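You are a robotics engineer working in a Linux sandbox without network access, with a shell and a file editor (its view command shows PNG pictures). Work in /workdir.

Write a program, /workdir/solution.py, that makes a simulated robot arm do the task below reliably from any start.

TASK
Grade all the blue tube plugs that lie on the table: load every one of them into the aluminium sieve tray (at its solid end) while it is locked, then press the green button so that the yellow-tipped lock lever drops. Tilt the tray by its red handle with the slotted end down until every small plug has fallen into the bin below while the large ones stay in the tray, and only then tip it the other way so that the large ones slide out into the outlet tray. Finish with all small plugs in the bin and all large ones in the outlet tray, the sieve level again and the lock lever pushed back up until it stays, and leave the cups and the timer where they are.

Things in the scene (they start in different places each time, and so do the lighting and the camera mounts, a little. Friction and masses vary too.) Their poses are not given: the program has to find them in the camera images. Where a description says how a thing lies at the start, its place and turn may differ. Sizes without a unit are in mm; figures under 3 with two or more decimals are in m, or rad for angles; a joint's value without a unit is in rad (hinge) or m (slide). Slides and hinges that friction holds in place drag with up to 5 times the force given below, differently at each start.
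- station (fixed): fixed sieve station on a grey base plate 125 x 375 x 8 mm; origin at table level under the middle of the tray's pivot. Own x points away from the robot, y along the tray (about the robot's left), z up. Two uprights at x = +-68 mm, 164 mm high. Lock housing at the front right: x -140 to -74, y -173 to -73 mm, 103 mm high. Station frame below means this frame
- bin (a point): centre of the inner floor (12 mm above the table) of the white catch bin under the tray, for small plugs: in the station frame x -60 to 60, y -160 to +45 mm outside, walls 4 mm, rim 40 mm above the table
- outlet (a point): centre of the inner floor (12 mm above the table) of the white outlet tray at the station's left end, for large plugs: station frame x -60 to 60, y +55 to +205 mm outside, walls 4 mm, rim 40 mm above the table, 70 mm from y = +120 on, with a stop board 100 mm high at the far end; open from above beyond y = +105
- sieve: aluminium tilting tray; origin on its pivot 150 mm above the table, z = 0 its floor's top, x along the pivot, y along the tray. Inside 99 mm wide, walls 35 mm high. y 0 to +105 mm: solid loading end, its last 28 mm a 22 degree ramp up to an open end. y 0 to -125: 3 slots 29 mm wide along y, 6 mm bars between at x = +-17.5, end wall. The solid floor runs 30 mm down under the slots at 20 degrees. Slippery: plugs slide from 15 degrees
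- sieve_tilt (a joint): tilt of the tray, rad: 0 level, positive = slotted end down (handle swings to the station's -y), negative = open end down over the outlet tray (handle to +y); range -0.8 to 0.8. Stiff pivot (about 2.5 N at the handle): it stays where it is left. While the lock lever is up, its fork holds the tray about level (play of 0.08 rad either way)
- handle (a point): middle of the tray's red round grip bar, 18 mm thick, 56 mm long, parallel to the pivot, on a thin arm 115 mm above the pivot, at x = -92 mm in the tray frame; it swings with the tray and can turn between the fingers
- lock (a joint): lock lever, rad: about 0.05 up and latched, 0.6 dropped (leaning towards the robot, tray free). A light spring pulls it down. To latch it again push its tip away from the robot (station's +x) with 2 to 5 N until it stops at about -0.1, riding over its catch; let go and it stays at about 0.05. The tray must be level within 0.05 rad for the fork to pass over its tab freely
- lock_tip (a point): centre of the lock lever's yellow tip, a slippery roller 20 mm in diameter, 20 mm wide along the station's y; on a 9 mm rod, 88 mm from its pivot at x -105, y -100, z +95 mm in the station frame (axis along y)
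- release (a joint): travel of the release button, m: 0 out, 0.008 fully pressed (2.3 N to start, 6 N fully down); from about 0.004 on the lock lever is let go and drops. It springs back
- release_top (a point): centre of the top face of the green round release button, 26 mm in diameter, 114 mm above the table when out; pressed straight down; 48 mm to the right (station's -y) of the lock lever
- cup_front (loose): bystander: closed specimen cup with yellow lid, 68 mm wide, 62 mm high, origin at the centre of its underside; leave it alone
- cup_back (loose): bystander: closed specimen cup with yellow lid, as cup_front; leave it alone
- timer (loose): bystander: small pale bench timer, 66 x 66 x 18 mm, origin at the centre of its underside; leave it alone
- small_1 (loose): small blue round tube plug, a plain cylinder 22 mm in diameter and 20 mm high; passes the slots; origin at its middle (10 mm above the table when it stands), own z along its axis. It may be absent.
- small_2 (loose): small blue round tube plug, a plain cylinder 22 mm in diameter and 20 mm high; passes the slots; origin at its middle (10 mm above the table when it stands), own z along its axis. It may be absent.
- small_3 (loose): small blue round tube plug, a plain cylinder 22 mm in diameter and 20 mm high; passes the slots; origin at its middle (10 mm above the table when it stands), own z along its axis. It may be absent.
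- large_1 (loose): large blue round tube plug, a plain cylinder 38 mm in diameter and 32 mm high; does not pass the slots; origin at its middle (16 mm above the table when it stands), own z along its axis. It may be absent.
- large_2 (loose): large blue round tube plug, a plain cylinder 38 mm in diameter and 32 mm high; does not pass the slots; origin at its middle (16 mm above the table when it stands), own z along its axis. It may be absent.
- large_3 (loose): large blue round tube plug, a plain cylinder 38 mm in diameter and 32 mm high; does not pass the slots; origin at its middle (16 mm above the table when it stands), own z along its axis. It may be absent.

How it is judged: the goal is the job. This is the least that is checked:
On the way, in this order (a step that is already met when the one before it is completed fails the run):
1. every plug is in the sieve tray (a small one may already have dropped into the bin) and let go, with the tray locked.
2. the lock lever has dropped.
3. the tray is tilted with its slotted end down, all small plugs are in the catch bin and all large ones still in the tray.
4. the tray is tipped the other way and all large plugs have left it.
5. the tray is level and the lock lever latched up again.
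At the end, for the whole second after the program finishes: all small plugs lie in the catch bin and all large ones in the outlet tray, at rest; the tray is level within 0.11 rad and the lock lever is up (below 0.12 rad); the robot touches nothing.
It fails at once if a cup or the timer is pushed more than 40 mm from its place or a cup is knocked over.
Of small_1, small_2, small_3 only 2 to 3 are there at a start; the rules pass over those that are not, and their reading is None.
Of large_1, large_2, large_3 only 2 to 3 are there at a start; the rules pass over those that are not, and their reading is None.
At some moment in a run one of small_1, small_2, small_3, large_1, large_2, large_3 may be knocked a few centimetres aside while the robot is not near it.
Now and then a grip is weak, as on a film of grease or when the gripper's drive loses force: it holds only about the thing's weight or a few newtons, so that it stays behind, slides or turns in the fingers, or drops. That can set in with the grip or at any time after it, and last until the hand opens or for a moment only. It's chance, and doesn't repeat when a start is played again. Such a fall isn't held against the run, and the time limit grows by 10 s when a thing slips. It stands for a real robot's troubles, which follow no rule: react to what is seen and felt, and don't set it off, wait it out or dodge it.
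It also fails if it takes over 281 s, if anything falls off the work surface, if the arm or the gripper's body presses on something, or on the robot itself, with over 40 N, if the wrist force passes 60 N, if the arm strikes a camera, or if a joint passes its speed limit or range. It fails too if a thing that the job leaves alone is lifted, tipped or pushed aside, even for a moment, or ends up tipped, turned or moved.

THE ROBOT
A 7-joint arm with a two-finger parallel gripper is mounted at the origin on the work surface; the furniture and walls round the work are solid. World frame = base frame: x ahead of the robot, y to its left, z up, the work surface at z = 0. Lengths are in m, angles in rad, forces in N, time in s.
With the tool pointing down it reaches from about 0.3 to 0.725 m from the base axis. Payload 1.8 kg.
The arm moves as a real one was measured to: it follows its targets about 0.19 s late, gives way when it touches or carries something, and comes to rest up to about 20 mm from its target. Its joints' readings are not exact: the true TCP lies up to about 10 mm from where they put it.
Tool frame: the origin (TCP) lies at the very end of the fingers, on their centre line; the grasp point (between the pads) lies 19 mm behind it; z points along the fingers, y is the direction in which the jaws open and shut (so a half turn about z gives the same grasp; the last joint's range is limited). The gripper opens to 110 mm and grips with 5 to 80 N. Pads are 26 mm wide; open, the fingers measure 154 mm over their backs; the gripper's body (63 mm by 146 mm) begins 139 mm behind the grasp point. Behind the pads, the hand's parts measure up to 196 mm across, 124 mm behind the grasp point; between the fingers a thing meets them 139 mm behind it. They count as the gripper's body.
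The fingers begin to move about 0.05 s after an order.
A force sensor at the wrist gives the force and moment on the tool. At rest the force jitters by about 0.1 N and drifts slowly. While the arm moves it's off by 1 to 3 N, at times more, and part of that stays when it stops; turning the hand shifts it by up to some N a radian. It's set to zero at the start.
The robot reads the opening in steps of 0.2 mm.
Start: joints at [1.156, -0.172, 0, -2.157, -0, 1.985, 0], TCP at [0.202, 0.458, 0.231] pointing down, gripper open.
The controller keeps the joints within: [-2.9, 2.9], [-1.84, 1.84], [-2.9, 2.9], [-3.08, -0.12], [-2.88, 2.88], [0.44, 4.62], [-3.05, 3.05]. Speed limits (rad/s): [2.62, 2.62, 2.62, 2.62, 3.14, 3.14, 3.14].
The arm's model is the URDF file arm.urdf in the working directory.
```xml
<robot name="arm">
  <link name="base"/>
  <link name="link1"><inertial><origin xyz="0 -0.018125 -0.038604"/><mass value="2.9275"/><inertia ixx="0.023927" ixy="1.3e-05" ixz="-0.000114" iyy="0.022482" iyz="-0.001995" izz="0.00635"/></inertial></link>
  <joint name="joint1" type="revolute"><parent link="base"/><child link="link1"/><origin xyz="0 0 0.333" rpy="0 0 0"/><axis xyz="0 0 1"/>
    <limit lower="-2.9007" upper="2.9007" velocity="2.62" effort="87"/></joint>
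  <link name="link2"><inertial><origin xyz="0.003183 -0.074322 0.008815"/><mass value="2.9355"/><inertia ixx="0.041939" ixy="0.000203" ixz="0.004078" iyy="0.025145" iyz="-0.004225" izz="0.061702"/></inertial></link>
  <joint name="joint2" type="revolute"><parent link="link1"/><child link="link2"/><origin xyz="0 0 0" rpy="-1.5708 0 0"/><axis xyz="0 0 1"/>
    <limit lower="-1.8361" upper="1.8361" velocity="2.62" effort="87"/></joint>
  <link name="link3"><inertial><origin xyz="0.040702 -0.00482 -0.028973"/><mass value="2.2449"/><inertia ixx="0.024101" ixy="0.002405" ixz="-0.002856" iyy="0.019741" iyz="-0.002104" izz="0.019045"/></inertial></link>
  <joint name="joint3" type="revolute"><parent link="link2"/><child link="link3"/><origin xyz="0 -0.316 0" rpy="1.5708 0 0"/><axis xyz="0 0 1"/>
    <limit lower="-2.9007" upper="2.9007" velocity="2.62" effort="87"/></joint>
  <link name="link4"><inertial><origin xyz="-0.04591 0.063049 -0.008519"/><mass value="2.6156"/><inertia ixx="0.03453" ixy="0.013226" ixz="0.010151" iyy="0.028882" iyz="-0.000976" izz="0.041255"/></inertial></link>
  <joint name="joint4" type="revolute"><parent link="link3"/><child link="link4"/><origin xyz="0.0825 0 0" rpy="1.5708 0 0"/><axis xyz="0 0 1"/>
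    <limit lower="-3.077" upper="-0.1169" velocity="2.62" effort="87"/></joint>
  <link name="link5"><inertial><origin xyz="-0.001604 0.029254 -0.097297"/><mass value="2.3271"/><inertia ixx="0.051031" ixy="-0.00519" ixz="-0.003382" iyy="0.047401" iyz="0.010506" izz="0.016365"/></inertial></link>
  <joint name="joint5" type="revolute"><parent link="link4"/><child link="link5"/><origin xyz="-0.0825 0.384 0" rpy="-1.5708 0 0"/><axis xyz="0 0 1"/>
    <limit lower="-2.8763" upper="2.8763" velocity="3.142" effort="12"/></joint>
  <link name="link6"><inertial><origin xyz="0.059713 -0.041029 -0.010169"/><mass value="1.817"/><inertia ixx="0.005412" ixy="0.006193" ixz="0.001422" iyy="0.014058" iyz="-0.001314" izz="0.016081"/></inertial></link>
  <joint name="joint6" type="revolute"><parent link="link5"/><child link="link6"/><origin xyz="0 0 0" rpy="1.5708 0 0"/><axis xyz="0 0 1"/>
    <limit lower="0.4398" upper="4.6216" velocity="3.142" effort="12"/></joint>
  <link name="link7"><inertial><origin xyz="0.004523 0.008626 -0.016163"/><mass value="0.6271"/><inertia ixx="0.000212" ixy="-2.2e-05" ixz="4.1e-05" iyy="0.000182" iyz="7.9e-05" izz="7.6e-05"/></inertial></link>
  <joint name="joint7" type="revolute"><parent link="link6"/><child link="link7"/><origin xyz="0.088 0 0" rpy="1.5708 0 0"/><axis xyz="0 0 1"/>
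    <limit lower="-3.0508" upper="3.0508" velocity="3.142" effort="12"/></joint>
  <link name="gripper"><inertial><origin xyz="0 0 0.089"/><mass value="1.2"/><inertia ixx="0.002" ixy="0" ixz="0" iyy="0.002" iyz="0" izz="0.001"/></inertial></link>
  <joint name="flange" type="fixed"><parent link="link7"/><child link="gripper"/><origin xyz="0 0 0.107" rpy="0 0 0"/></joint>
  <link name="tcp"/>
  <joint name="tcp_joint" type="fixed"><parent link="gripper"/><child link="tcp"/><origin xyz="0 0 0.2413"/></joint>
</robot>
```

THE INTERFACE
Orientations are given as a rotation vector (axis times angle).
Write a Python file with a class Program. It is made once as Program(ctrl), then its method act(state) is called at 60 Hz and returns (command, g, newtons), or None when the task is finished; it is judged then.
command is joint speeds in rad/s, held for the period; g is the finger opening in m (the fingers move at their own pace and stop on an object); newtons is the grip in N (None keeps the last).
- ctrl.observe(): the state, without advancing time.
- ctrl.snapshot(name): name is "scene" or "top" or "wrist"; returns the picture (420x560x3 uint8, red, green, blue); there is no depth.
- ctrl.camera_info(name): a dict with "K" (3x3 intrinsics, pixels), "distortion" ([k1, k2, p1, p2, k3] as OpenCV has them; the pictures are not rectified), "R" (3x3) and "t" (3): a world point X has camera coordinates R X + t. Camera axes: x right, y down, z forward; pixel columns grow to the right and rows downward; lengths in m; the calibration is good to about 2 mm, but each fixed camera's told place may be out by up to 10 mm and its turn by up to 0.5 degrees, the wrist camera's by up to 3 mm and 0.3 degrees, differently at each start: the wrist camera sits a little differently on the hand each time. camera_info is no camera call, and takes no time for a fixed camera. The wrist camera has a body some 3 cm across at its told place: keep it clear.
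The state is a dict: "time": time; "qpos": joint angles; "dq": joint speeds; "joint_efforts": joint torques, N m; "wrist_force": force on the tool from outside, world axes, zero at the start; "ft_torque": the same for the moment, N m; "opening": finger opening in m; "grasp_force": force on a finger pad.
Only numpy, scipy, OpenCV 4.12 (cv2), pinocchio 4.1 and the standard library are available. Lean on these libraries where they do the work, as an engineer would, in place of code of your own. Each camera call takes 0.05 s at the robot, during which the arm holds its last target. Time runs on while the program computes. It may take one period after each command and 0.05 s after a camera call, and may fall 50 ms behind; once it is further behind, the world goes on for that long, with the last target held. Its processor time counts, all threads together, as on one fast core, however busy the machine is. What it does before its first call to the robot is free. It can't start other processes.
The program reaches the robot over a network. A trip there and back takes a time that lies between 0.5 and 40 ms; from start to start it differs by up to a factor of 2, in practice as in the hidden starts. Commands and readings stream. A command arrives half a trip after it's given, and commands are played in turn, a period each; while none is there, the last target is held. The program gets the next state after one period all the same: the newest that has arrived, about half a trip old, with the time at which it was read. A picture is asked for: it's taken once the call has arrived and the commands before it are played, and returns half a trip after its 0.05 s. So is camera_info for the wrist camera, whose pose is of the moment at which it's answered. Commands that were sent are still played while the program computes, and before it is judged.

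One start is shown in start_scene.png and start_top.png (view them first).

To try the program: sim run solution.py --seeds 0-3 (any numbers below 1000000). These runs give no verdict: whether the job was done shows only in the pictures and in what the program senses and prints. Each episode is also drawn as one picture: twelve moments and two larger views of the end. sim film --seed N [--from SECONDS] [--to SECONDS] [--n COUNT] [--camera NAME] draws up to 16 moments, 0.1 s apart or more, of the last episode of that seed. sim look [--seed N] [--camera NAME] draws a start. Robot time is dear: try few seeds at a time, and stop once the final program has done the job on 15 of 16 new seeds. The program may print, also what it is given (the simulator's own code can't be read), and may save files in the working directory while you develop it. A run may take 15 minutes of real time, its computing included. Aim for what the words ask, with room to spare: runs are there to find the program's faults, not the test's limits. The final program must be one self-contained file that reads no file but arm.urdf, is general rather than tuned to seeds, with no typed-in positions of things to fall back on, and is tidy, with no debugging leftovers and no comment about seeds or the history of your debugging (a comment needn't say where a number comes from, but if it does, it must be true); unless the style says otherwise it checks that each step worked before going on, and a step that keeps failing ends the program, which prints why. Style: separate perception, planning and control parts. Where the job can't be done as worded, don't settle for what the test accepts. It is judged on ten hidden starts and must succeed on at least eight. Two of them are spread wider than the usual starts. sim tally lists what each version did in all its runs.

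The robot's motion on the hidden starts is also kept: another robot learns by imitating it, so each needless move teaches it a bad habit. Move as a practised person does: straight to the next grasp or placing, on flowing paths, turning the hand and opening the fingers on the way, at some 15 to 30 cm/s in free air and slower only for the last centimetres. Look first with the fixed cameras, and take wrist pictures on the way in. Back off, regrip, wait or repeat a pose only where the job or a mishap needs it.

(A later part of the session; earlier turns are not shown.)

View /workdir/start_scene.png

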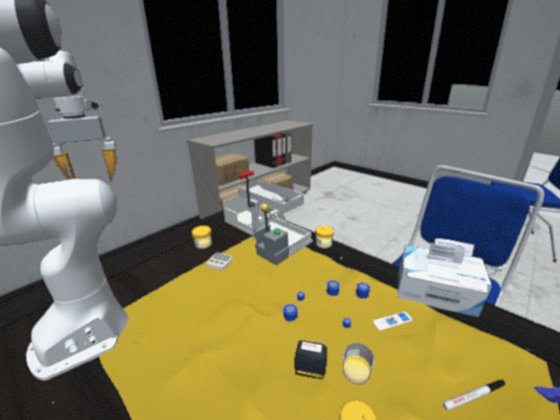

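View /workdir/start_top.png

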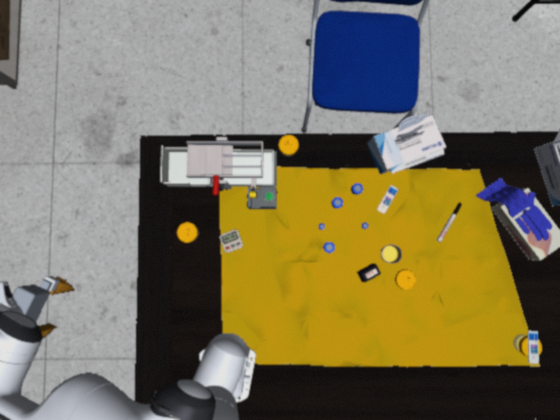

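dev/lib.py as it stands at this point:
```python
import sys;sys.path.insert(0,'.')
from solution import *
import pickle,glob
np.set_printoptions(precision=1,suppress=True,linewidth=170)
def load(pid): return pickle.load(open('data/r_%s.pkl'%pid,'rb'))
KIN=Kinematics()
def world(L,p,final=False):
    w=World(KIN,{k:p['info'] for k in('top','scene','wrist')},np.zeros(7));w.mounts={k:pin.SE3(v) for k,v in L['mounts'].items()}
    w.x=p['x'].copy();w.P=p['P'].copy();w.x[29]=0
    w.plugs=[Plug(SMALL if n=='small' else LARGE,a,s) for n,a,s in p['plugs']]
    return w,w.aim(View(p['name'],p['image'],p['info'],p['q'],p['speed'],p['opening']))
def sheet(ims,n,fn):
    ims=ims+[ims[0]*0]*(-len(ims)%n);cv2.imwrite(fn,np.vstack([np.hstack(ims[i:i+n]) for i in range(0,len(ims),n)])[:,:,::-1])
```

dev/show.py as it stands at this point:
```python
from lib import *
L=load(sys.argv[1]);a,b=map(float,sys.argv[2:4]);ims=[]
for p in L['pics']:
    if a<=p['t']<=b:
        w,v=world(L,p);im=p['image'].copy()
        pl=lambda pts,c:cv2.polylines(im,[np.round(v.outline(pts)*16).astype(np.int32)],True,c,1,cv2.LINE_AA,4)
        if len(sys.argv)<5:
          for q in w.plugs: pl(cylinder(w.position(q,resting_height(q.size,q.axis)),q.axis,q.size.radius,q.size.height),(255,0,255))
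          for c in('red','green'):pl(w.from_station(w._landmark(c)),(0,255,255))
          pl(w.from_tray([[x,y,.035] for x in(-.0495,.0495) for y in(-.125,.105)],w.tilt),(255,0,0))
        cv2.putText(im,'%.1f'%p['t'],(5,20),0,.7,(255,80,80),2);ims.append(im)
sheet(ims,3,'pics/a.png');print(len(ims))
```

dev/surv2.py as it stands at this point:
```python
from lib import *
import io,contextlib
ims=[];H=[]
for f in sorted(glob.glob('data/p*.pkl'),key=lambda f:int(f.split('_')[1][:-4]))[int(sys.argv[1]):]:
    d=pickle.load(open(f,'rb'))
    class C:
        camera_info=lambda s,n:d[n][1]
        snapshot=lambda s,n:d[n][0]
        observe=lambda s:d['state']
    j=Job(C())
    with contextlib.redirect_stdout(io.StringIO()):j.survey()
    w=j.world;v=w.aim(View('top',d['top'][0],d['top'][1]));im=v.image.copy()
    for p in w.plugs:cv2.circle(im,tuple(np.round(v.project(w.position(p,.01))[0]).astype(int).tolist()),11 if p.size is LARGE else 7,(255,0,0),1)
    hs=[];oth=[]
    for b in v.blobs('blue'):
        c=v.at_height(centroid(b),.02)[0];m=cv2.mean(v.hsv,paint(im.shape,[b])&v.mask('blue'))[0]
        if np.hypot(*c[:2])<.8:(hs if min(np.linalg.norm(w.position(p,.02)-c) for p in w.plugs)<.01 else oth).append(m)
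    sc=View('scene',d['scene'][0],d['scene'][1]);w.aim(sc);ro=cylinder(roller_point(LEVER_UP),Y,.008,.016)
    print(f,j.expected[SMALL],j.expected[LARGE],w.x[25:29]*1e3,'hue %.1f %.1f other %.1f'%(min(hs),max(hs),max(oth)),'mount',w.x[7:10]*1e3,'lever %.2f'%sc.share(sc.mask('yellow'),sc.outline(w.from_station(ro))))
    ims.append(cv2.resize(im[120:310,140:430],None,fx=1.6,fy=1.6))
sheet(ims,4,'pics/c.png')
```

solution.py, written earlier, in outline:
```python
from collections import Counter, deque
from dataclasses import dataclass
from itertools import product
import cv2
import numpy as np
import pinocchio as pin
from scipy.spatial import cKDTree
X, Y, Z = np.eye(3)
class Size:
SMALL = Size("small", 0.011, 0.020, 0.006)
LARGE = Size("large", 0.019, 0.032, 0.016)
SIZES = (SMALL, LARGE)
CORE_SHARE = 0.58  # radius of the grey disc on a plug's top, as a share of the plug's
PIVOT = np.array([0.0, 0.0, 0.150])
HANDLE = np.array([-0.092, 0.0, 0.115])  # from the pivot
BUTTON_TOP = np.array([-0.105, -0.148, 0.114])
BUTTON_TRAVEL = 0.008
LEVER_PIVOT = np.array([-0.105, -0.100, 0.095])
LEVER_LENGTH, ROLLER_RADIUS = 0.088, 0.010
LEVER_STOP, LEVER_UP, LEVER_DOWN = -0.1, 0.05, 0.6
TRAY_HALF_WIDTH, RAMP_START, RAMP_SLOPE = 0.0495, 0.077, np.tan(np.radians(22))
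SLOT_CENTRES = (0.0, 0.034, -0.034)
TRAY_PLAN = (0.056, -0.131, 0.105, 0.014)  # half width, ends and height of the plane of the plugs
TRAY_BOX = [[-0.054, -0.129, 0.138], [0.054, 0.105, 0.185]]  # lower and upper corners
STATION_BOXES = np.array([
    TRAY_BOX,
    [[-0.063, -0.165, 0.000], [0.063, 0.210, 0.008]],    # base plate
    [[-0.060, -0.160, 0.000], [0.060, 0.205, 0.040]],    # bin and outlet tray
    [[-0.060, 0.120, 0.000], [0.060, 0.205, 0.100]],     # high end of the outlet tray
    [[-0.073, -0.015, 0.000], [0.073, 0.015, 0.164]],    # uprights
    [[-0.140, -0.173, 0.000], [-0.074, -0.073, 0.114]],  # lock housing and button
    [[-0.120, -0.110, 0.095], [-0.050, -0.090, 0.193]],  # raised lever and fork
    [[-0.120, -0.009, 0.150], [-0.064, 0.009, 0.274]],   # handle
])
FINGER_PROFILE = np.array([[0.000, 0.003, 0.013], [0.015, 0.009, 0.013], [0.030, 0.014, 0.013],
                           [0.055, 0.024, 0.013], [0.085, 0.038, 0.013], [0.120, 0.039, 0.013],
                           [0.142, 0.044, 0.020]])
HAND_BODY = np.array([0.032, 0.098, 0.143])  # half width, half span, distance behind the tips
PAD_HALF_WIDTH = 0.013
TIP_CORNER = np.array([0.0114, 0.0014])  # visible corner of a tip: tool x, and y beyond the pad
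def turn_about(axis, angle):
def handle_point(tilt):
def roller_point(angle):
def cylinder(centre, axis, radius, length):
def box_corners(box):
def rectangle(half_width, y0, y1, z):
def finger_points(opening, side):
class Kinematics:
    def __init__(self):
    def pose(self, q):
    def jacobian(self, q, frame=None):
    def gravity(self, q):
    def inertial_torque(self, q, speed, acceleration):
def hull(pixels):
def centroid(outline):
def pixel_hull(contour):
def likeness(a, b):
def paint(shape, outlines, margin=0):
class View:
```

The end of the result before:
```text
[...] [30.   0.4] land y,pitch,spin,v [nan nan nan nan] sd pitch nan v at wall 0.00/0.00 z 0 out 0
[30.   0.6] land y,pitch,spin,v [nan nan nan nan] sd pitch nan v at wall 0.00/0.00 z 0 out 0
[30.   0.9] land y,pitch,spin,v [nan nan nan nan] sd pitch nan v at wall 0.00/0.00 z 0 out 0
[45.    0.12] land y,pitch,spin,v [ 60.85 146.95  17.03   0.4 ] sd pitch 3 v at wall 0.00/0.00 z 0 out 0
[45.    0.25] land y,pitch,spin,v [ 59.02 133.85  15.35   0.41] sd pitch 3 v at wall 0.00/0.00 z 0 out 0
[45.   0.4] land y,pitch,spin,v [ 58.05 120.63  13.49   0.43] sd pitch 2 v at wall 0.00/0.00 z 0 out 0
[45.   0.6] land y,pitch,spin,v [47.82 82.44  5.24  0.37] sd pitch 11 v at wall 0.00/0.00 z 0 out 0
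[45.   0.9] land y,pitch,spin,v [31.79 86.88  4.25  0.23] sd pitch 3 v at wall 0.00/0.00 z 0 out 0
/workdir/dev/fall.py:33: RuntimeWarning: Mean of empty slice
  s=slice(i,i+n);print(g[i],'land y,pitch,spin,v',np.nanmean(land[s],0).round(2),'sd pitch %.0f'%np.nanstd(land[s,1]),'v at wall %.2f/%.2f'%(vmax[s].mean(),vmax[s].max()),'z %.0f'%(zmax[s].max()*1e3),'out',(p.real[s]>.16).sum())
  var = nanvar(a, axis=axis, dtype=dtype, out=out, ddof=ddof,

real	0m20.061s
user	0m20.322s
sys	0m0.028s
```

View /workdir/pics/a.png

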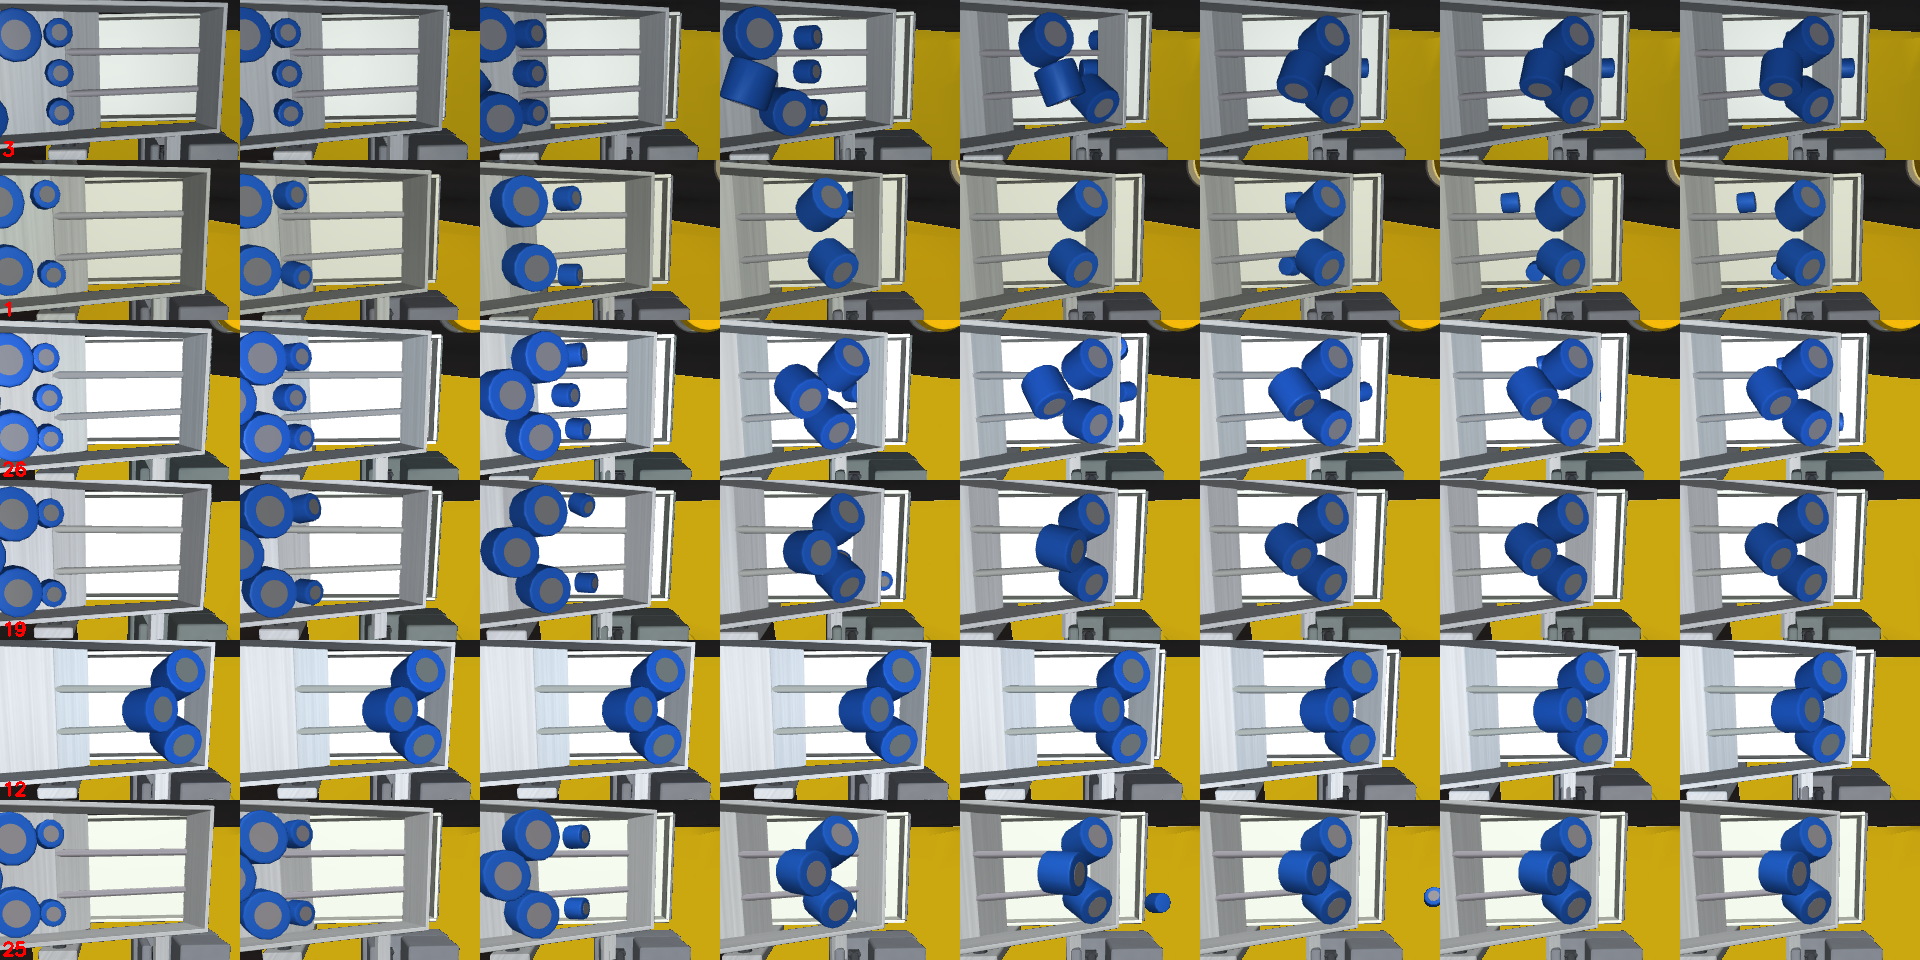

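```bash
cd /workdir && cat > dev/fall2.py <<'EOF'
import numpy as np,itertools,sys
rng=np.random.default_rng(0)
Y0=[6,10,18,30,45,65];RATE=[.1,.25,.5,1.1,2.];n=80;ZETA=float(sys.argv[1]);TOP=float(sys.argv[2])
g=np.array([(y,r) for y in Y0 for r in RATE for _ in range(n)]);N=len(g)
mu=rng.uniform(.17,.27,N);mub=rng.uniform(.4,1,N);tc=rng.uniform(.004,.008,N)*ZETA
a,h=.011,.010;k2=(3*a*a+4*h*h)/12
p=-(g[:,0]+rng.normal(0,1,N))*1e-3+1j*(.15+h);v=np.zeros(N,complex);ph=np.zeros(N);w=np.zeros(N)
dt=1.5e-4;C=[a+1j*h,a-1j*h,-a+1j*h,-a-1j*h];land=np.full((N,4),np.nan);vmax=np.zeros(N);zmax=np.zeros(N);zall=np.zeros(N)
cr=lambda r,f:(r.conj()*f).imag;dot=lambda r,f:(r.conj()*f).real
th0=np.where(g[:,1]<.4,.15,0.);p=.15j+(p-.15j)*np.exp(-1j*th0);ph=-th0;th=th0.copy();up=np.zeros(N,bool)
for s in range(int(2.8/dt)):
    om=-g[:,1]*np.clip(np.minimum(s*dt/.2,np.sqrt(np.maximum(TOP-th,0)/.15)),0,1);th-=om*dt;R=np.exp(-1j*th);E=np.exp(1j*ph);F=np.full(N,-9.81j);T=np.zeros(N)
    def con(r,nrm,pen,m,tau,moving):
        global F,T
        if not (pen>0).any():return
        vv=v+1j*w*r-(1j*om*(p+r-.15j) if moving else 0);t=1j*nrm
        fn=np.maximum(0,pen/tau**2-2*(1 if moving else ZETA)/tau*dot(nrm,vv))/(1+cr(r,nrm)**2/k2)*(pen>0)
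        ft=np.clip(-dot(t,vv)*1000/(1+cr(r,t)**2/k2),-m*fn,m*fn);f=fn*nrm+ft*t;F=F+f;T=T+cr(r,f)
    ch=np.exp(-1j*np.radians(20))
    for c in C:
        r=c*E;P=p+r;L=(P-.15j)/R;M=L/ch
        con(r,1j*R,np.where((L.real<0)&(L.imag>-.004),-L.imag,0),mu,.003,1)
        con(r,1j*R*ch,np.where((L.real>=0)&(M.real<.032)&(M.imag>-.003),-M.imag,0),mu,.003,1)
        con(r,1j+0*R,np.where(P.real<.16,.012,0)-P.imag,mub,tc,0)
        con(r,-1+0*R,np.where((P.imag<.04)&(p.real<.156),np.minimum(P.real-.156,(.04-P.imag)*2),0),mub,tc,0)
    for V in(.15j+0*R,.15j+.032*ch*R):
        r=V-p;l=r/E;con(r,1j*E,np.where((abs(l.real)<a)&(l.imag<-h+.003),l.imag+h,0),mu,.003,1)
    r=.156+.04j-p;l=r/E;dx,dz=a-abs(l.real),h-abs(l.imag)
    con(r,-E*np.where(dx<dz,np.sign(l.real),1j*np.sign(l.imag)),np.minimum(dx,dz),mub,tc,0)
    v+=F*dt;w+=T/k2*dt;p+=v*dt;ph+=w*dt
    k=np.isnan(land[:,0])&(p.imag<.027);land[k]=np.c_[p.real*1e3,-np.degrees(ph),-w,v.real][k]
    up|=~np.isnan(land[:,0])&(v.imag>0);zall[up]=np.maximum(zall,p.imag)[up]
    k=(p.real>.138)&(p.real<.16);vmax[k]=np.maximum(vmax,v.real)[k];zmax[k]=np.maximum(zmax,p.imag)[k]
np.set_printoptions(suppress=True)
for i in range(0,N,n):
    s=slice(i,i+n);print(g[i],'land',np.nanmean(land[s],0).round(2),'sd %.0f'%np.nanstd(land[s,1]),'vwall %.2f/%.2f'%(vmax[s].mean(),vmax[s].max()),'zwall %.0f zall %.0f'%(zmax[s].max()*1e3,zall[s].mean()*1e3),'out',(p.real[s]>.16).sum(),'nan',np.isnan(land[s,0]).sum())
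EOF
for z in 0.15 0.3; do python3 dev/fall2.py $z 0.62 > /tmp/f$z.txt 2>&1 & done; wait; cat /tmp/f0.15.txt; echo; cat /tmp/f0.3.txt
```

```text
[6.  0.1] land [89.61 80.35  6.61  0.44] sd 2 vwall 0.48/0.56 zwall 79 zall 60 out 15 nan 0
[6.   0.25] land [87.16 77.58  5.99  0.45] sd 1 vwall 0.54/0.60 zwall 76 zall 51 out 2 nan 0
[6.  0.5] land [83.48 75.64  5.43  0.45] sd 1 vwall 0.56/0.62 zwall 57 zall 49 out 0 nan 0
[6.  1.1] land [74.31 74.22  4.54  0.43] sd 1 vwall 0.59/0.65 zwall 49 zall 48 out 0 nan 0
[6. 2.] land [67.37 75.06  3.97  0.41] sd 0 vwall 0.58/0.62 zwall 43 zall 48 out 0 nan 0
[10.   0.1] land [88.99 79.15  6.35  0.45] sd 1 vwall 0.51/0.58 zwall 76 zall 64 out 12 nan 0
[10.    0.25] land [86.72 76.84  5.82  0.45] sd 0 vwall 0.55/0.62 zwall 56 zall 50 out 2 nan 0
[10.   0.5] land [83.34 74.96  5.28  0.45] sd 1 vwall 0.58/0.64 zwall 58 zall 50 out 3 nan 0
[10.   1.1] land [73.83 73.73  4.36  0.43] sd 1 vwall 0.60/0.65 zwall 49 zall 48 out 0 nan 0
[10.  2.] land [67.61 74.63  3.83  0.42] sd 1 vwall 0.58/0.63 zwall 44 zall 49 out 0 nan 0
[18.   0.1] land [88.88 78.35  6.2   0.45] sd 1 vwall 0.53/0.58 zwall 67 zall 51 out 6 nan 0
[18.    0.25] land [86.67 76.05  5.66  0.46] sd 0 vwall 0.57/0.75 zwall 63 zall 51 out 0 nan 0
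[18.   0.5] land [82.84 73.86  5.02  0.46] sd 0 vwall 0.61/0.66 zwall 70 zall 51 out 5 nan 0
[18.   1.1] land [73.74 72.69  4.07  0.45] sd 1 vwall 0.63/0.68 zwall 56 zall 49 out 0 nan 0
[18.  2.] land [65.92 80.22  4.37  0.42] sd 10 vwall 0.45/0.68 zwall 48 zall 54 out 0 nan 0
[30.   0.1] land [89.45 77.59  6.09  0.46] sd 1 vwall 0.55/0.61 zwall 70 zall 52 out 5 nan 0
[30.    0.25] land [87.92 74.53  5.45  0.48] sd 1 vwall 0.59/0.65 zwall 70 zall 57 out 15 nan 0
[30.   0.5] land [82.35 72.5   4.68  0.48] sd 1 vwall 0.63/0.70 zwall 71 zall 53 out 4 nan 0
[30.   1.1] land [69.42 88.57  6.19  0.44] sd 12 vwall 0.26/0.69 zwall 55 zall 54 out 0 nan 0
[30.  2.] land [62.75 89.83  7.09  0.4 ] sd 1 vwall 0.05/0.45 zwall 43 zall 84 out 0 nan 0
[45.   0.1] land [90.11 76.4   5.91  0.47] sd 1 vwall 0.57/0.62 zwall 69 zall 52 out 7 nan 0
[45.    0.25] land [88.37 72.97  5.17  0.49] sd 0 vwall 0.63/0.74 zwall 84 zall 64 out 23 nan 0
[45.   0.5] land [85.15 69.53  4.28  0.52] sd 1 vwall 0.72/0.78 zwall 81 zall 75 out 50 nan 0
[45.   1.1] land [68.68 87.28  7.18  0.44] sd 1 vwall 0.23/0.52 zwall 57 zall 86 out 0 nan 0
[45.  2.] land [72.58 79.98  6.    0.49] sd 1 vwall 0.53/0.63 zwall 88 zall 68 out 7 nan 0
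[65.   0.1] land [91.61 74.67  5.69  0.49] sd 0 vwall 0.60/0.66 zwall 78 zall 58 out 29 nan 0
[65.    0.25] land [90.43 70.66  4.84  0.53] sd 1 vwall 0.69/0.75 zwall 76 zall 76 out 68 nan 0
[65.   0.5] land [ 74.72 116.46  12.95   0.47] sd 7 vwall 0.08/0.45 zwall 48 zall 58 out 0 nan 0
[65.   1.1] land [78.79 77.41  6.01  0.53] sd 1 vwall 0.59/0.67 zwall 91 zall 68 out 44 nan 0
[65.  2.] land [82.08 72.66  5.19  0.59] sd 1 vwall 0.69/0.79 zwall 93 zall 62 out 73 nan 0

[6.  0.1] land [89.61 80.35  6.61  0.44] sd 2 vwall 0.25/0.45 zwall 40 zall 50 out 0 nan 0
[6.   0.25] land [87.16 77.58  5.99  0.45] sd 1 vwall 0.30/0.47 zwall 39 zall 47 out 0 nan 0
[6.  0.5] land [83.48 75.64  5.43  0.45] sd 1 vwall 0.25/0.51 zwall 38 zall 46 out 0 nan 0
[6.  1.1] land [74.31 74.22  4.54  0.43] sd 1 vwall 0.25/0.50 zwall 32 zall 44 out 0 nan 0
[6. 2.] land [67.37 75.06  3.97  0.41] sd 0 vwall 0.14/0.47 zwall 30 zall 44 out 0 nan 0
[10.   0.1] land [88.99 79.15  6.35  0.45] sd 1 vwall 0.30/0.46 zwall 38 zall 49 out 0 nan 0
[10.    0.25] land [86.72 76.84  5.82  0.45] sd 0 vwall 0.25/0.48 zwall 38 zall 47 out 0 nan 0
[10.   0.5] land [83.34 74.96  5.28  0.45] sd 1 vwall 0.34/0.52 zwall 36 zall 45 out 0 nan 0
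[10.   1.1] land [73.83 73.73  4.36  0.43] sd 1 vwall 0.28/0.52 zwall 33 zall 43 out 0 nan 0
[10.  2.] land [67.61 74.63  3.83  0.42] sd 1 vwall 0.16/0.47 zwall 31 zall 44 out 0 nan 0
[18.   0.1] land [88.88 78.35  6.2   0.45] sd 1 vwall 0.31/0.47 zwall 41 zall 48 out 0 nan 0
[18.    0.25] land [86.67 76.05  5.66  0.46] sd 0 vwall 0.32/0.51 zwall 40 zall 46 out 0 nan 0
[18.   0.5] land [82.84 73.86  5.02  0.46] sd 0 vwall 0.42/0.52 zwall 37 zall 44 out 0 nan 0
[18.   1.1] land [73.74 72.69  4.07  0.45] sd 1 vwall 0.32/0.53 zwall 33 zall 43 out 0 nan 0
[18.  2.] land [65.92 80.22  4.37  0.42] sd 10 vwall 0.12/0.53 zwall 30 zall 46 out 0 nan 0
[30.   0.1] land [89.45 77.59  6.09  0.46] sd 1 vwall 0.34/0.49 zwall 42 zall 46 out 0 nan 0
[30.    0.25] land [87.92 74.53  5.45  0.48] sd 1 vwall 0.39/0.52 zwall 43 zall 45 out 0 nan 0
[30.   0.5] land [82.35 72.5   4.68  0.48] sd 1 vwall 0.46/0.54 zwall 38 zall 44 out 0 nan 0
[30.   1.1] land [69.42 88.57  6.19  0.44] sd 12 vwall 0.09/0.53 zwall 31 zall 45 out 0 nan 0
[30.  2.] land [62.75 89.83  7.09  0.4 ] sd 1 vwall 0.00/0.00 zwall 0 zall 55 out 0 nan 0
[45.   0.1] land [90.11 76.4   5.91  0.47] sd 1 vwall 0.35/0.51 zwall 43 zall 46 out 0 nan 0
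[45.    0.25] land [88.37 72.97  5.17  0.49] sd 0 vwall 0.44/0.53 zwall 44 zall 44 out 0 nan 0
[45.   0.5] land [85.15 69.53  4.28  0.52] sd 1 vwall 0.50/0.59 zwall 43 zall 43 out 0 nan 0
[45.   1.1] land [68.68 87.28  7.18  0.44] sd 1 vwall 0.00/0.00 zwall 0 zall 56 out 0 nan 0
[45.  2.] land [72.58 79.98  6.    0.49] sd 1 vwall 0.17/0.49 zwall 33 zall 54 out 0 nan 0
[65.   0.1] land [91.61 74.67  5.69  0.49] sd 0 vwall 0.41/0.52 zwall 45 zall 45 out 0 nan 0
[65.    0.25] land [90.43 70.66  4.84  0.53] sd 1 vwall 0.47/0.58 zwall 46 zall 44 out 0 nan 0
[65.   0.5] land [ 74.72 116.46  12.95   0.47] sd 7 vwall 0.01/0.28 zwall 29 zall 44 out 0 nan 0
[65.   1.1] land [78.79 77.41  6.01  0.53] sd 1 vwall 0.28/0.51 zwall 44 zall 53 out 0 nan 0
[65.  2.] land [82.08 72.66  5.19  0.59] sd 1 vwall 0.46/0.62 zwall 49 zall 50 out 0 nan 0
```

```bash
cd /workdir && cat > dev/ph.py <<'EOF'
from lib import *
L=load(sys.argv[1]);a,b=map(float,sys.argv[2:4])
for p in L['pics']:
    if a<=p['t']<=b:
        w,v=world(L,p)
        print('%.1f'%p['t'],p['name'],[(q.size.name,(w.position(q)[:2]*1e3).round()) for q in w.plugs])
EOF
python3 dev/ph.py 3073 27 44; python3 dev/show.py 3073 33 42.2 raw
```

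View /workdir/pics/a.png

```text
28.3 wrist [('large', array([ 363., -423.])), ('large', array([ 500., -289.])), ('large', array([ 514., -450.]))]
28.8 wrist [('large', array([ 363., -423.])), ('large', array([ 500., -289.])), ('large', array([ 514., -450.]))]
29.4 wrist [('large', array([ 363., -423.])), ('large', array([ 500., -289.])), ('large', array([ 514., -450.]))]
32.1 wrist [('large', array([ 363., -423.])), ('large', array([ 514., -450.]))]
34.8 wrist [('large', array([ 363., -423.])), ('large', array([ 514., -450.]))]
35.6 wrist [('large', array([ 363., -423.])), ('large', array([ 514., -450.]))]
36.4 wrist [('large', array([ 363., -423.])), ('large', array([ 514., -450.]))]
39.4 wrist [('large', array([ 363., -423.])), ('small', array([ 511., -537.]))]
42.1 wrist [('large', array([ 363., -423.])), ('small', array([ 511., -537.]))]
43.1 wrist [('large', array([ 363., -423.])), ('small', array([ 511., -537.]))]
43.6 wrist [('large', array([ 363., -423.]))]
5
```

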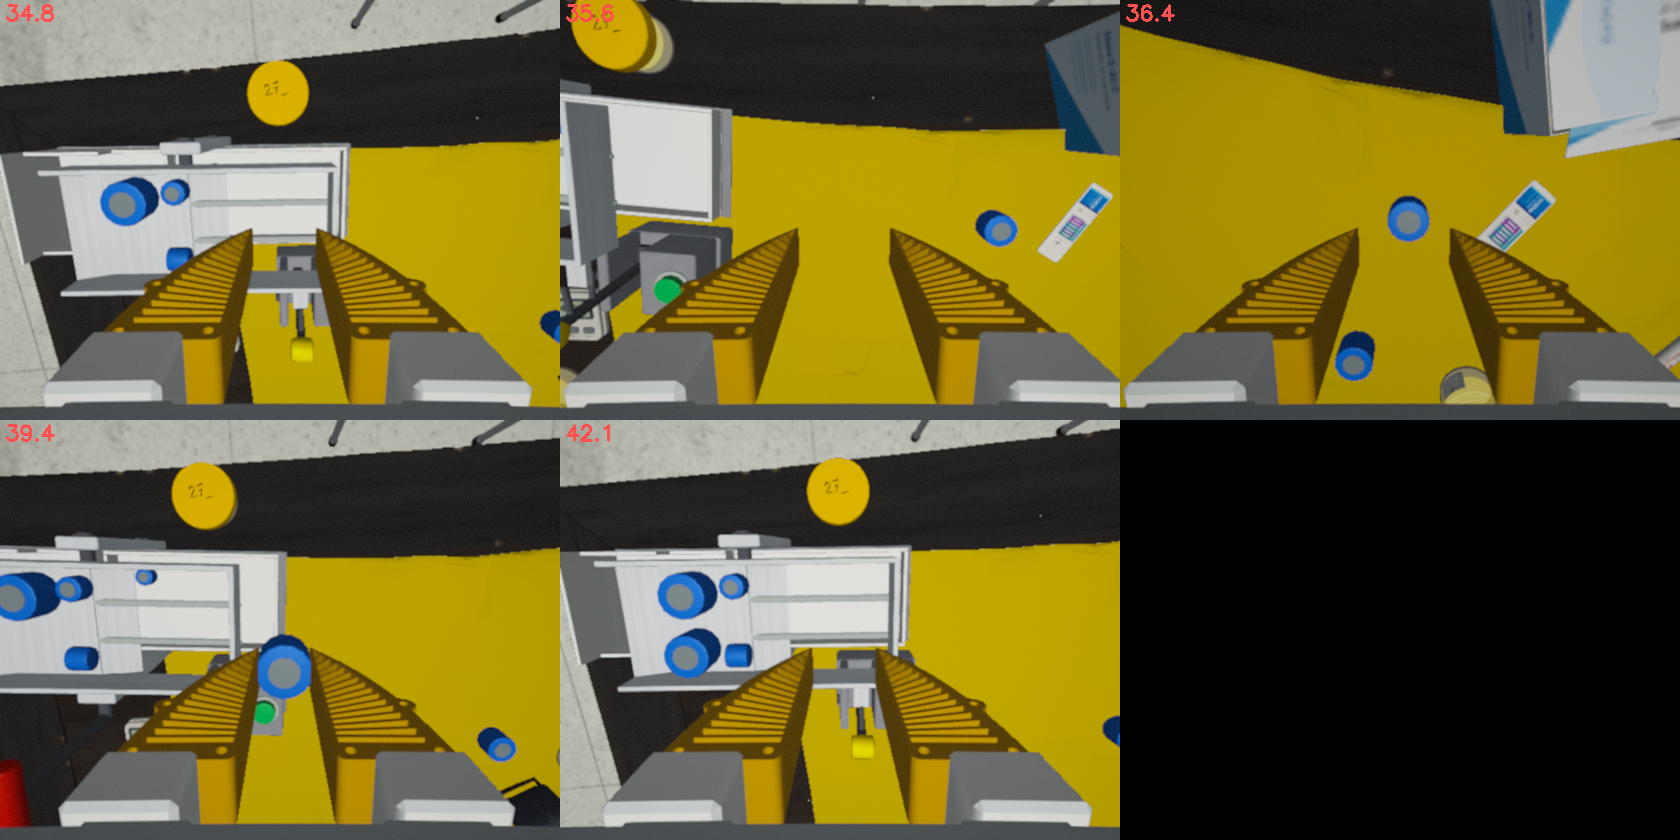

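```bash
cd /workdir && cat > dev/feat.py <<'EOF'
from lib import *
import solution as S
so=S.sight_outline;rows=[];ims=[]
def f(view,outline,floor):
    r=so(view,outline,floor)
    if r and not floor and view.name=='wrist':
        blue=view.mask('blue');body=paint(blue.shape,[outline]);h,s,b,_=cv2.mean(view.hsv,body&blue)
        sur=paint(blue.shape,[outline],margin=3)-paint(blue.shape,[outline],margin=1)
        c=centroid(outline).astype(int);im=cv2.resize(np.pad(view.image,((30,30),(30,30),(0,0)))[c[1]:c[1]+60,c[0]:c[0]+60],(120,120))
        rows.append((s,h,b,view.share(blue,outline),view.share(view.mask('deep blue'),outline),cv2.mean(view.mask('pale'),sur)[0],cur,im))
    return r
S.sight_outline=f
for fn in sorted(glob.glob('data/r_*.pkl')):
    L=pickle.load(open(fn,'rb'))
    for p in L['pics']:
        if p['name']=='wrist':
            cur=(fn[7:11],round(p['t'],1))
            try:
                w,v=world(L,p);w.see(v,holding=0.005<p['opening']<0.042)
            except Exception as e: print(cur,e);break
rows.sort(key=lambda r:r[4]);print(len(rows))
for r in rows[:32]:print('sat %.0f hue %.1f val %.0f fill %.2f deep %.2f white %.2f'%r[:6],r[6])
sheet([r[7] for r in rows[:32]],8,'pics/a.png')
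EOF
python3 dev/feat.py
```

View /workdir/pics/a.png

```text
37
sat 168 hue 110.1 val 172 fill 0.77 deep 0.53 white 0.00 ('2258', 3.0)
sat 178 hue 109.7 val 174 fill 0.75 deep 0.54 white 0.00 ('2258', 2.2)
sat 176 hue 109.7 val 144 fill 0.73 deep 0.56 white 0.00 ('2892', 16.8)
sat 167 hue 110.0 val 155 fill 0.76 deep 0.56 white 0.00 ('2306', 2.3)
sat 178 hue 109.6 val 171 fill 0.77 deep 0.57 white 0.00 ('2258', 2.2)
sat 174 hue 109.8 val 145 fill 0.77 deep 0.58 white 0.00 ('2306', 16.8)
sat 182 hue 109.5 val 129 fill 0.74 deep 0.59 white 0.00 ('2262', 2.1)
sat 182 hue 109.5 val 129 fill 0.74 deep 0.59 white 0.00 ('2900', 2.1)
sat 180 hue 109.6 val 172 fill 0.79 deep 0.59 white 0.00 ('2258', 9.4)
sat 178 hue 109.7 val 139 fill 0.75 deep 0.59 white 0.00 ('2306', 9.9)
sat 185 hue 109.9 val 129 fill 0.74 deep 0.60 white 0.00 ('2892', 2.0)
sat 180 hue 109.6 val 128 fill 0.75 deep 0.60 white 0.00 ('2262', 9.4)
sat 180 hue 109.6 val 128 fill 0.75 deep 0.60 white 0.00 ('2900', 9.4)
sat 183 hue 110.0 val 129 fill 0.78 deep 0.60 white 0.00 ('2306', 2.0)
sat 182 hue 109.9 val 132 fill 0.77 deep 0.61 white 0.00 ('2306', 2.0)
sat 178 hue 109.8 val 138 fill 0.77 deep 0.61 white 0.00 ('2892', 9.9)
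sat 179 hue 109.9 val 134 fill 0.80 deep 0.62 white 0.00 ('2892', 2.0)
sat 221 hue 108.0 val 117 fill 0.75 deep 0.70 white 0.00 ('2260', 41.9)
sat 188 hue 107.3 val 199 fill 0.84 deep 0.76 white 0.00 ('3073', 65.3)
sat 202 hue 108.0 val 181 fill 0.87 deep 0.77 white 0.00 ('3073', 22.2)
sat 208 hue 107.4 val 174 fill 0.86 deep 0.78 white 0.00 ('2324', 51.8)
sat 198 hue 108.0 val 182 fill 0.88 deep 0.78 white 0.00 ('3073', 22.3)
sat 205 hue 107.7 val 169 fill 0.85 deep 0.79 white 0.00 ('3102', 48.7)
sat 216 hue 107.7 val 151 fill 0.86 deep 0.80 white 0.00 ('3102', 46.9)
sat 204 hue 107.5 val 183 fill 0.87 deep 0.80 white 0.00 ('3073', 23.0)
sat 213 hue 108.0 val 146 fill 0.88 deep 0.80 white 0.00 ('3102', 46.2)
sat 193 hue 107.2 val 198 fill 0.88 deep 0.83 white 0.00 ('3073', 66.4)
sat 206 hue 107.6 val 175 fill 0.90 deep 0.83 white 0.00 ('3073', 63.9)
sat 212 hue 107.7 val 156 fill 0.91 deep 0.84 white 0.00 ('3102', 47.3)
sat 203 hue 107.5 val 177 fill 0.88 deep 0.85 white 0.00 ('3073', 62.2)
sat 218 hue 107.1 val 162 fill 0.90 deep 0.86 white 0.00 ('2324', 51.5)
sat 223 hue 107.3 val 142 fill 0.89 deep 0.86 white 0.00 ('2324', 50.1)
```

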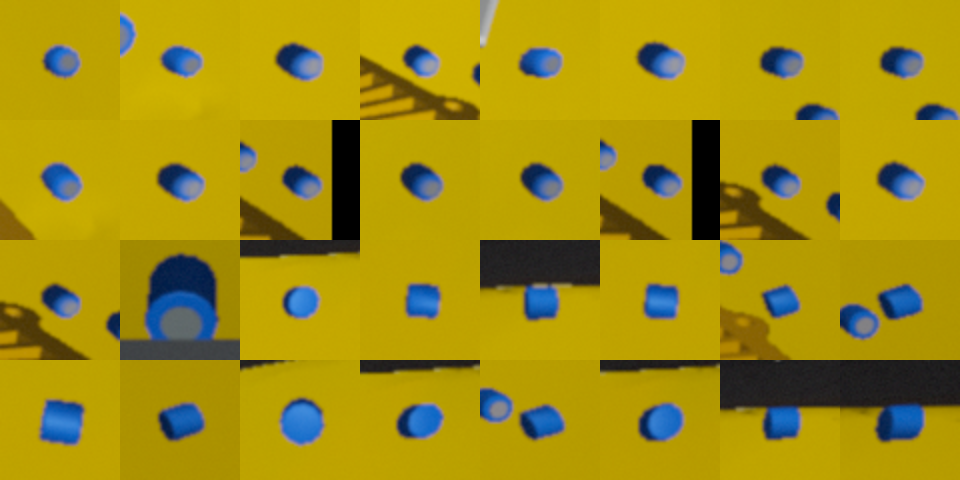

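```bash
cd /workdir && cat > dev/feat2.py <<'EOF'
from lib import *
import solution as S
so=S.sight_core;rows=[]
def f(view,hole,floor):
    r=so(view,hole,floor)
    if r:
        c=centroid(hole);sh=view.image.shape
        ring=paint(sh,[c+(hole-c)*1.5])-paint(sh,[c+(hole-c)*1.15]);
        ci=c.astype(int);im=cv2.resize(np.pad(view.image,((30,30),(30,30),(0,0)))[ci[1]:ci[1]+60,ci[0]:ci[0]+60],(120,120))
        rows.append((view.share(view.mask('deep blue'),c+(hole-c)*1.6),cv2.mean(view.mask('deep blue'),ring)[0],cv2.mean(view.mask('blue'),ring)[0],cv2.mean(view.hsv,ring)[1],floor,cur,im))
    return r
S.sight_core=f
for fn in sorted(glob.glob('data/r_*.pkl')):
    L=pickle.load(open(fn,'rb'))
    for p in L['pics']:
        if p['name']=='wrist':
            cur=(fn[7:11],round(p['t'],1))
            w,v=world(L,p);w.see(v,holding=0.005<p['opening']<0.042)
rows.sort(key=lambda r:r[3]);print(len(rows))
for r in rows[:16]:print('deep %.2f deepring %.2f bluering %.2f sat %.0f floor %.2f'%r[:5],r[5])
sheet([r[6] for r in rows[:16]],8,'pics/a.png')
rows.sort(key=lambda r:r[0])
for r in rows[:10]:print('deep %.2f deepring %.2f bluering %.2f sat %.0f floor %.2f'%r[:5],r[5])
EOF
python3 dev/feat2.py
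```

View /workdir/pics/a.png

```text
1446
deep 0.01 deepring 0.02 bluering 0.66 sat 82 floor 0.00 ('2260', 42.4)
deep 0.18 deepring 0.26 bluering 0.70 sat 95 floor 0.00 ('1503', 53.2)
deep 0.18 deepring 0.39 bluering 0.54 sat 95 floor 0.00 ('1723', 2.8)
deep 0.02 deepring 0.04 bluering 0.76 sat 100 floor 0.00 ('2260', 31.5)
deep 0.01 deepring 0.04 bluering 0.88 sat 100 floor 0.00 ('2259', 38.3)
deep 0.02 deepring 0.03 bluering 0.67 sat 100 floor 0.00 ('3073', 36.4)
deep 0.22 deepring 0.39 bluering 0.78 sat 102 floor 0.00 ('1723', 22.9)
deep 0.17 deepring 0.39 bluering 0.61 sat 104 floor 0.00 ('2862', 3.0)
deep 0.19 deepring 0.35 bluering 0.55 sat 106 floor 0.00 ('2862', 7.3)
deep 0.08 deepring 0.15 bluering 0.88 sat 106 floor 0.15 ('2262', 16.2)
deep 0.08 deepring 0.15 bluering 0.88 sat 106 floor 0.15 ('2900', 16.2)
deep 0.19 deepring 0.39 bluering 0.70 sat 109 floor 0.00 ('1723', 15.8)
deep 0.20 deepring 0.45 bluering 0.67 sat 109 floor 0.00 ('1723', 15.8)
deep 0.13 deepring 0.27 bluering 1.00 sat 109 floor 0.15 ('2262', 30.1)
deep 0.25 deepring 0.53 bluering 0.74 sat 110 floor 0.00 ('2862', 3.0)
deep 0.24 deepring 0.35 bluering 0.71 sat 110 floor 0.00 ('2262', 2.9)
deep 0.01 deepring 0.02 bluering 0.66 sat 82 floor 0.00 ('2260', 42.4)
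deep 0.01 deepring 0.04 bluering 0.88 sat 100 floor 0.00 ('2259', 38.3)
deep 0.02 deepring 0.03 bluering 0.67 sat 100 floor 0.00 ('3073', 36.4)
deep 0.02 deepring 0.04 bluering 0.76 sat 100 floor 0.00 ('2260', 31.5)
deep 0.08 deepring 0.15 bluering 0.88 sat 106 floor 0.15 ('2262', 16.2)
deep 0.08 deepring 0.15 bluering 0.88 sat 106 floor 0.15 ('2900', 16.2)
deep 0.12 deepring 0.25 bluering 1.00 sat 112 floor 0.15 ('2900', 22.8)
deep 0.13 deepring 0.27 bluering 1.00 sat 109 floor 0.15 ('2262', 30.1)
deep 0.13 deepring 0.26 bluering 1.00 sat 111 floor 0.15 ('2262', 22.9)
deep 0.16 deepring 0.36 bluering 1.00 sat 120 floor 0.15 ('2262', 9.4)
```

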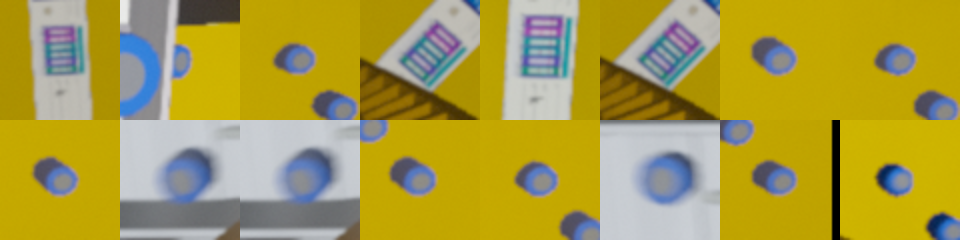

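```bash
cd /workdir && cat dev/ed.py && python3 - <<'EOF'
import sys;sys.path.insert(0,'dev')
from ed import Ed
e=Ed()
e.r('''        if hue < 104 or brightness < 70:
            continue
''','''        surround = paint(blue.shape, [outline], margin=3) - paint(blue.shape, [outline], margin=1)
        white = 0.0 if floor else cv2.mean(view.mask("pale") & ~excluded, surround)[0]
        if hue < 104 or brightness < 70 or (white > 0.2 and cv2.mean(view.mask("deep blue"), body)[0] < 0.15):
            continue
''')
e.r('''        if (not any(found) and hue > (105.5 if close else 109)
                and not cv2.countNonZero(body & blind) and view.share(excluded, outline) < 0.5):
            surround = paint(blue.shape, [outline], margin=3) - paint(blue.shape, [outline], margin=1)
            white = cv2.mean(view.mask("pale") & ~excluded, surround)[0]
            if floor or white < (0.3 if close and saturation > 125 else 0.1):
                found = [sight_outline(view, outline, floor)]
''','''        if (not any(found) and hue > (105.5 if close else 109)
                and white < (0.3 if close and saturation > 125 else 0.1)
                and not cv2.countNonZero(body & blind) and view.share(excluded, outline) < 0.5):
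            found = [sight_outline(view, outline, floor)]
''')
e.r("    Blue print on packets is greener than a plug and has white round it.","    Blue print on packets is greener or paler than a plug and has white round it.")
e.r("BUTTON_TRAVEL = 0.008\n","")
e.save()
EOF
python3 dev/feat2.py | head -8; python3 dev/feat.py | head -1; python3 dev/surv2.py 0 | tail -5
cat > dev/ph2.py <<'EOF'
from lib import *
# any plug newly entered by a picture before unlocking, in all logged runs
for fn in sorted(glob.glob('data/r_*.pkl')):
    L=pickle.load(open(fn,'rb'))
    for p in L['pics'][3:]:
        if p['name']!='scene':
            w,v=world(L,p);old=list(w.plugs);w.see(v,holding=p['name']=='wrist' and 0.005<p['opening']<0.042)
            new=[(q.size.name,(w.position(q)[:2]*1e3).round()) for q in w.plugs if q not in old]
            if new: print(fn[7:11],'%.1f'%p['t'],p['name'],new,[s for t,s in L['say'] if t<p['t']][-1])
EOF
python3 dev/ph2.py
```

```text
class Ed:
    def __init__(s): s.s=open('/workdir/solution.py').read()
    def r(s,a,b):
        assert s.s.count(a)==1,(s.s.count(a),a); s.s=s.s.replace(a,b)
    def between(s,a,b,new):
        assert s.s.count(a)==1,(s.s.count(a),a); i=s.s.index(a);j=s.s.index(b,i+1);s.s=s.s[:i]+new+s.s[j:]
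    def save(s): open('/workdir/solution.py','w').write(s.s)
1442
deep 0.18 deepring 0.26 bluering 0.70 sat 95 floor 0.00 ('1503', 53.2)
deep 0.18 deepring 0.39 bluering 0.54 sat 95 floor 0.00 ('1723', 2.8)
deep 0.22 deepring 0.39 bluering 0.78 sat 102 floor 0.00 ('1723', 22.9)
deep 0.17 deepring 0.39 bluering 0.61 sat 104 floor 0.00 ('2862', 3.0)
deep 0.19 deepring 0.35 bluering 0.55 sat 106 floor 0.00 ('2862', 7.3)
deep 0.08 deepring 0.15 bluering 0.88 sat 106 floor 0.15 ('2262', 16.2)
deep 0.08 deepring 0.15 bluering 0.88 sat 106 floor 0.15 ('2900', 16.2)
37
data/p27_1939.pkl 3 3 [617.5  -5.2 -38.9  -4.9] hue 112.9 114.0 other 107.6 mount [-0.8  0.7 -0.6] lever 0.91
data/p28_1957.pkl 3 2 [ 615.1   35.3 -104.1    5.1] hue 112.4 113.4 other 107.7 mount [ 1.9  1.9 -0.5] lever 0.71
data/p29_1960.pkl 3 2 [582.3  -3.6 -52.9   3.4] hue 113.4 115.8 other 108.7 mount [ 0.7 -1.1  0.2] lever 0.79
data/p30_1963.pkl 2 3 [590.   -6.2  15.4   5.5] hue 113.2 115.4 other 107.6 mount [ 1.1 -0.4 -1.1] lever 0.89
data/p31_1972.pkl 3 3 [604.8  10.4  30.9  -2.3] hue 113.0 115.9 other 108.4 mount [-1.1  1.5  0.2] lever 0.88
1503 51.2 wrist [('small', array([ 609., -184.]))] the lock lever has dropped
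1503 51.5 wrist [('small', array([ 609., -184.]))] the lock lever has dropped
1503 51.8 wrist [('small', array([ 609., -184.]))] the lock lever has dropped
1503 53.2 wrist [('small', array([ 609., -182.]))] the lock lever has dropped
2262 13.6 wrist [('large', array([ 484., -409.]))] loaded a small plug
2293 6.7 wrist [('small', array([ 511., -250.]))] the small plug slipped out of the fingers
2324 48.9 top [('small', array([ 608., -301.]))] the lock lever has dropped
2324 49.0 wrist [('small', array([ 619., -312.]))] the lock lever has dropped
2856 33.1 wrist [('large', array([ 541., -281.]))] the large plug slipped out of the fingers
2892 40.7 wrist [('large', array([ 563., -314.]))] the large plug slipped out of the fingers
2900 13.6 wrist [('large', array([ 484., -409.]))] loaded a small plug
3073 18.6 wrist [('small', array([ 597., -367.]))] the small plug slipped out of the fingers
3073 22.2 wrist [('small', array([ 583., -224.]))] the small plug slipped out of the fingers
3073 59.9 wrist [('small', array([ 611., -185.]))] the handle does not follow the hand: gripping it again
3073 62.1 top [('small', array([ 599., -248.]))] the handle does not follow the hand: gripping it again
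3102 2.3 wrist [('small', array([ 422., -333.]))] found 2 small and 3 large plugs
3102 10.2 wrist [('small', array([ 419., -327.]))] loaded a small plug
3102 16.3 wrist [('small', array([ 419., -327.]))] loaded a small plug
3102 17.5 wrist [('small', array([ 419., -327.]))] loaded a small plug
3102 20.5 top [('small', array([ 420., -327.])), ('large', array([ 580., -280.]))] the large plug slipped out of the fingers
3102 21.8 wrist [('small', array([ 421., -326.]))] the large plug slipped out of the fingers
3102 28.5 wrist [('small', array([ 420., -327.]))] loaded a large plug
3102 34.0 wrist [('small', array([ 420., -327.]))] loaded a large plug
3102 35.4 wrist [('small', array([ 420., -326.]))] loaded a large plug
3102 40.2 top [('small', array([ 420., -327.]))] loaded a large plug
3102 40.9 wrist [('small', array([ 420., -326.]))] loaded a large plug
3102 46.1 top [('small', array([ 419., -327.])), ('small', array([ 512., -329.]))] the lock lever has dropped
3102 46.2 wrist [('small', array([ 500., -334.]))] the lock lever has dropped
3102 46.9 wrist [('small', array([ 433., -354.]))] the lock lever has dropped
3102 47.3 wrist [('small', array([ 405., -362.]))] a plug has jumped out: putting it back into the sieve
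3102 48.7 wrist [('small', array([ 382., -370.]))] a plug has jumped out: putting it back into the sieve
```

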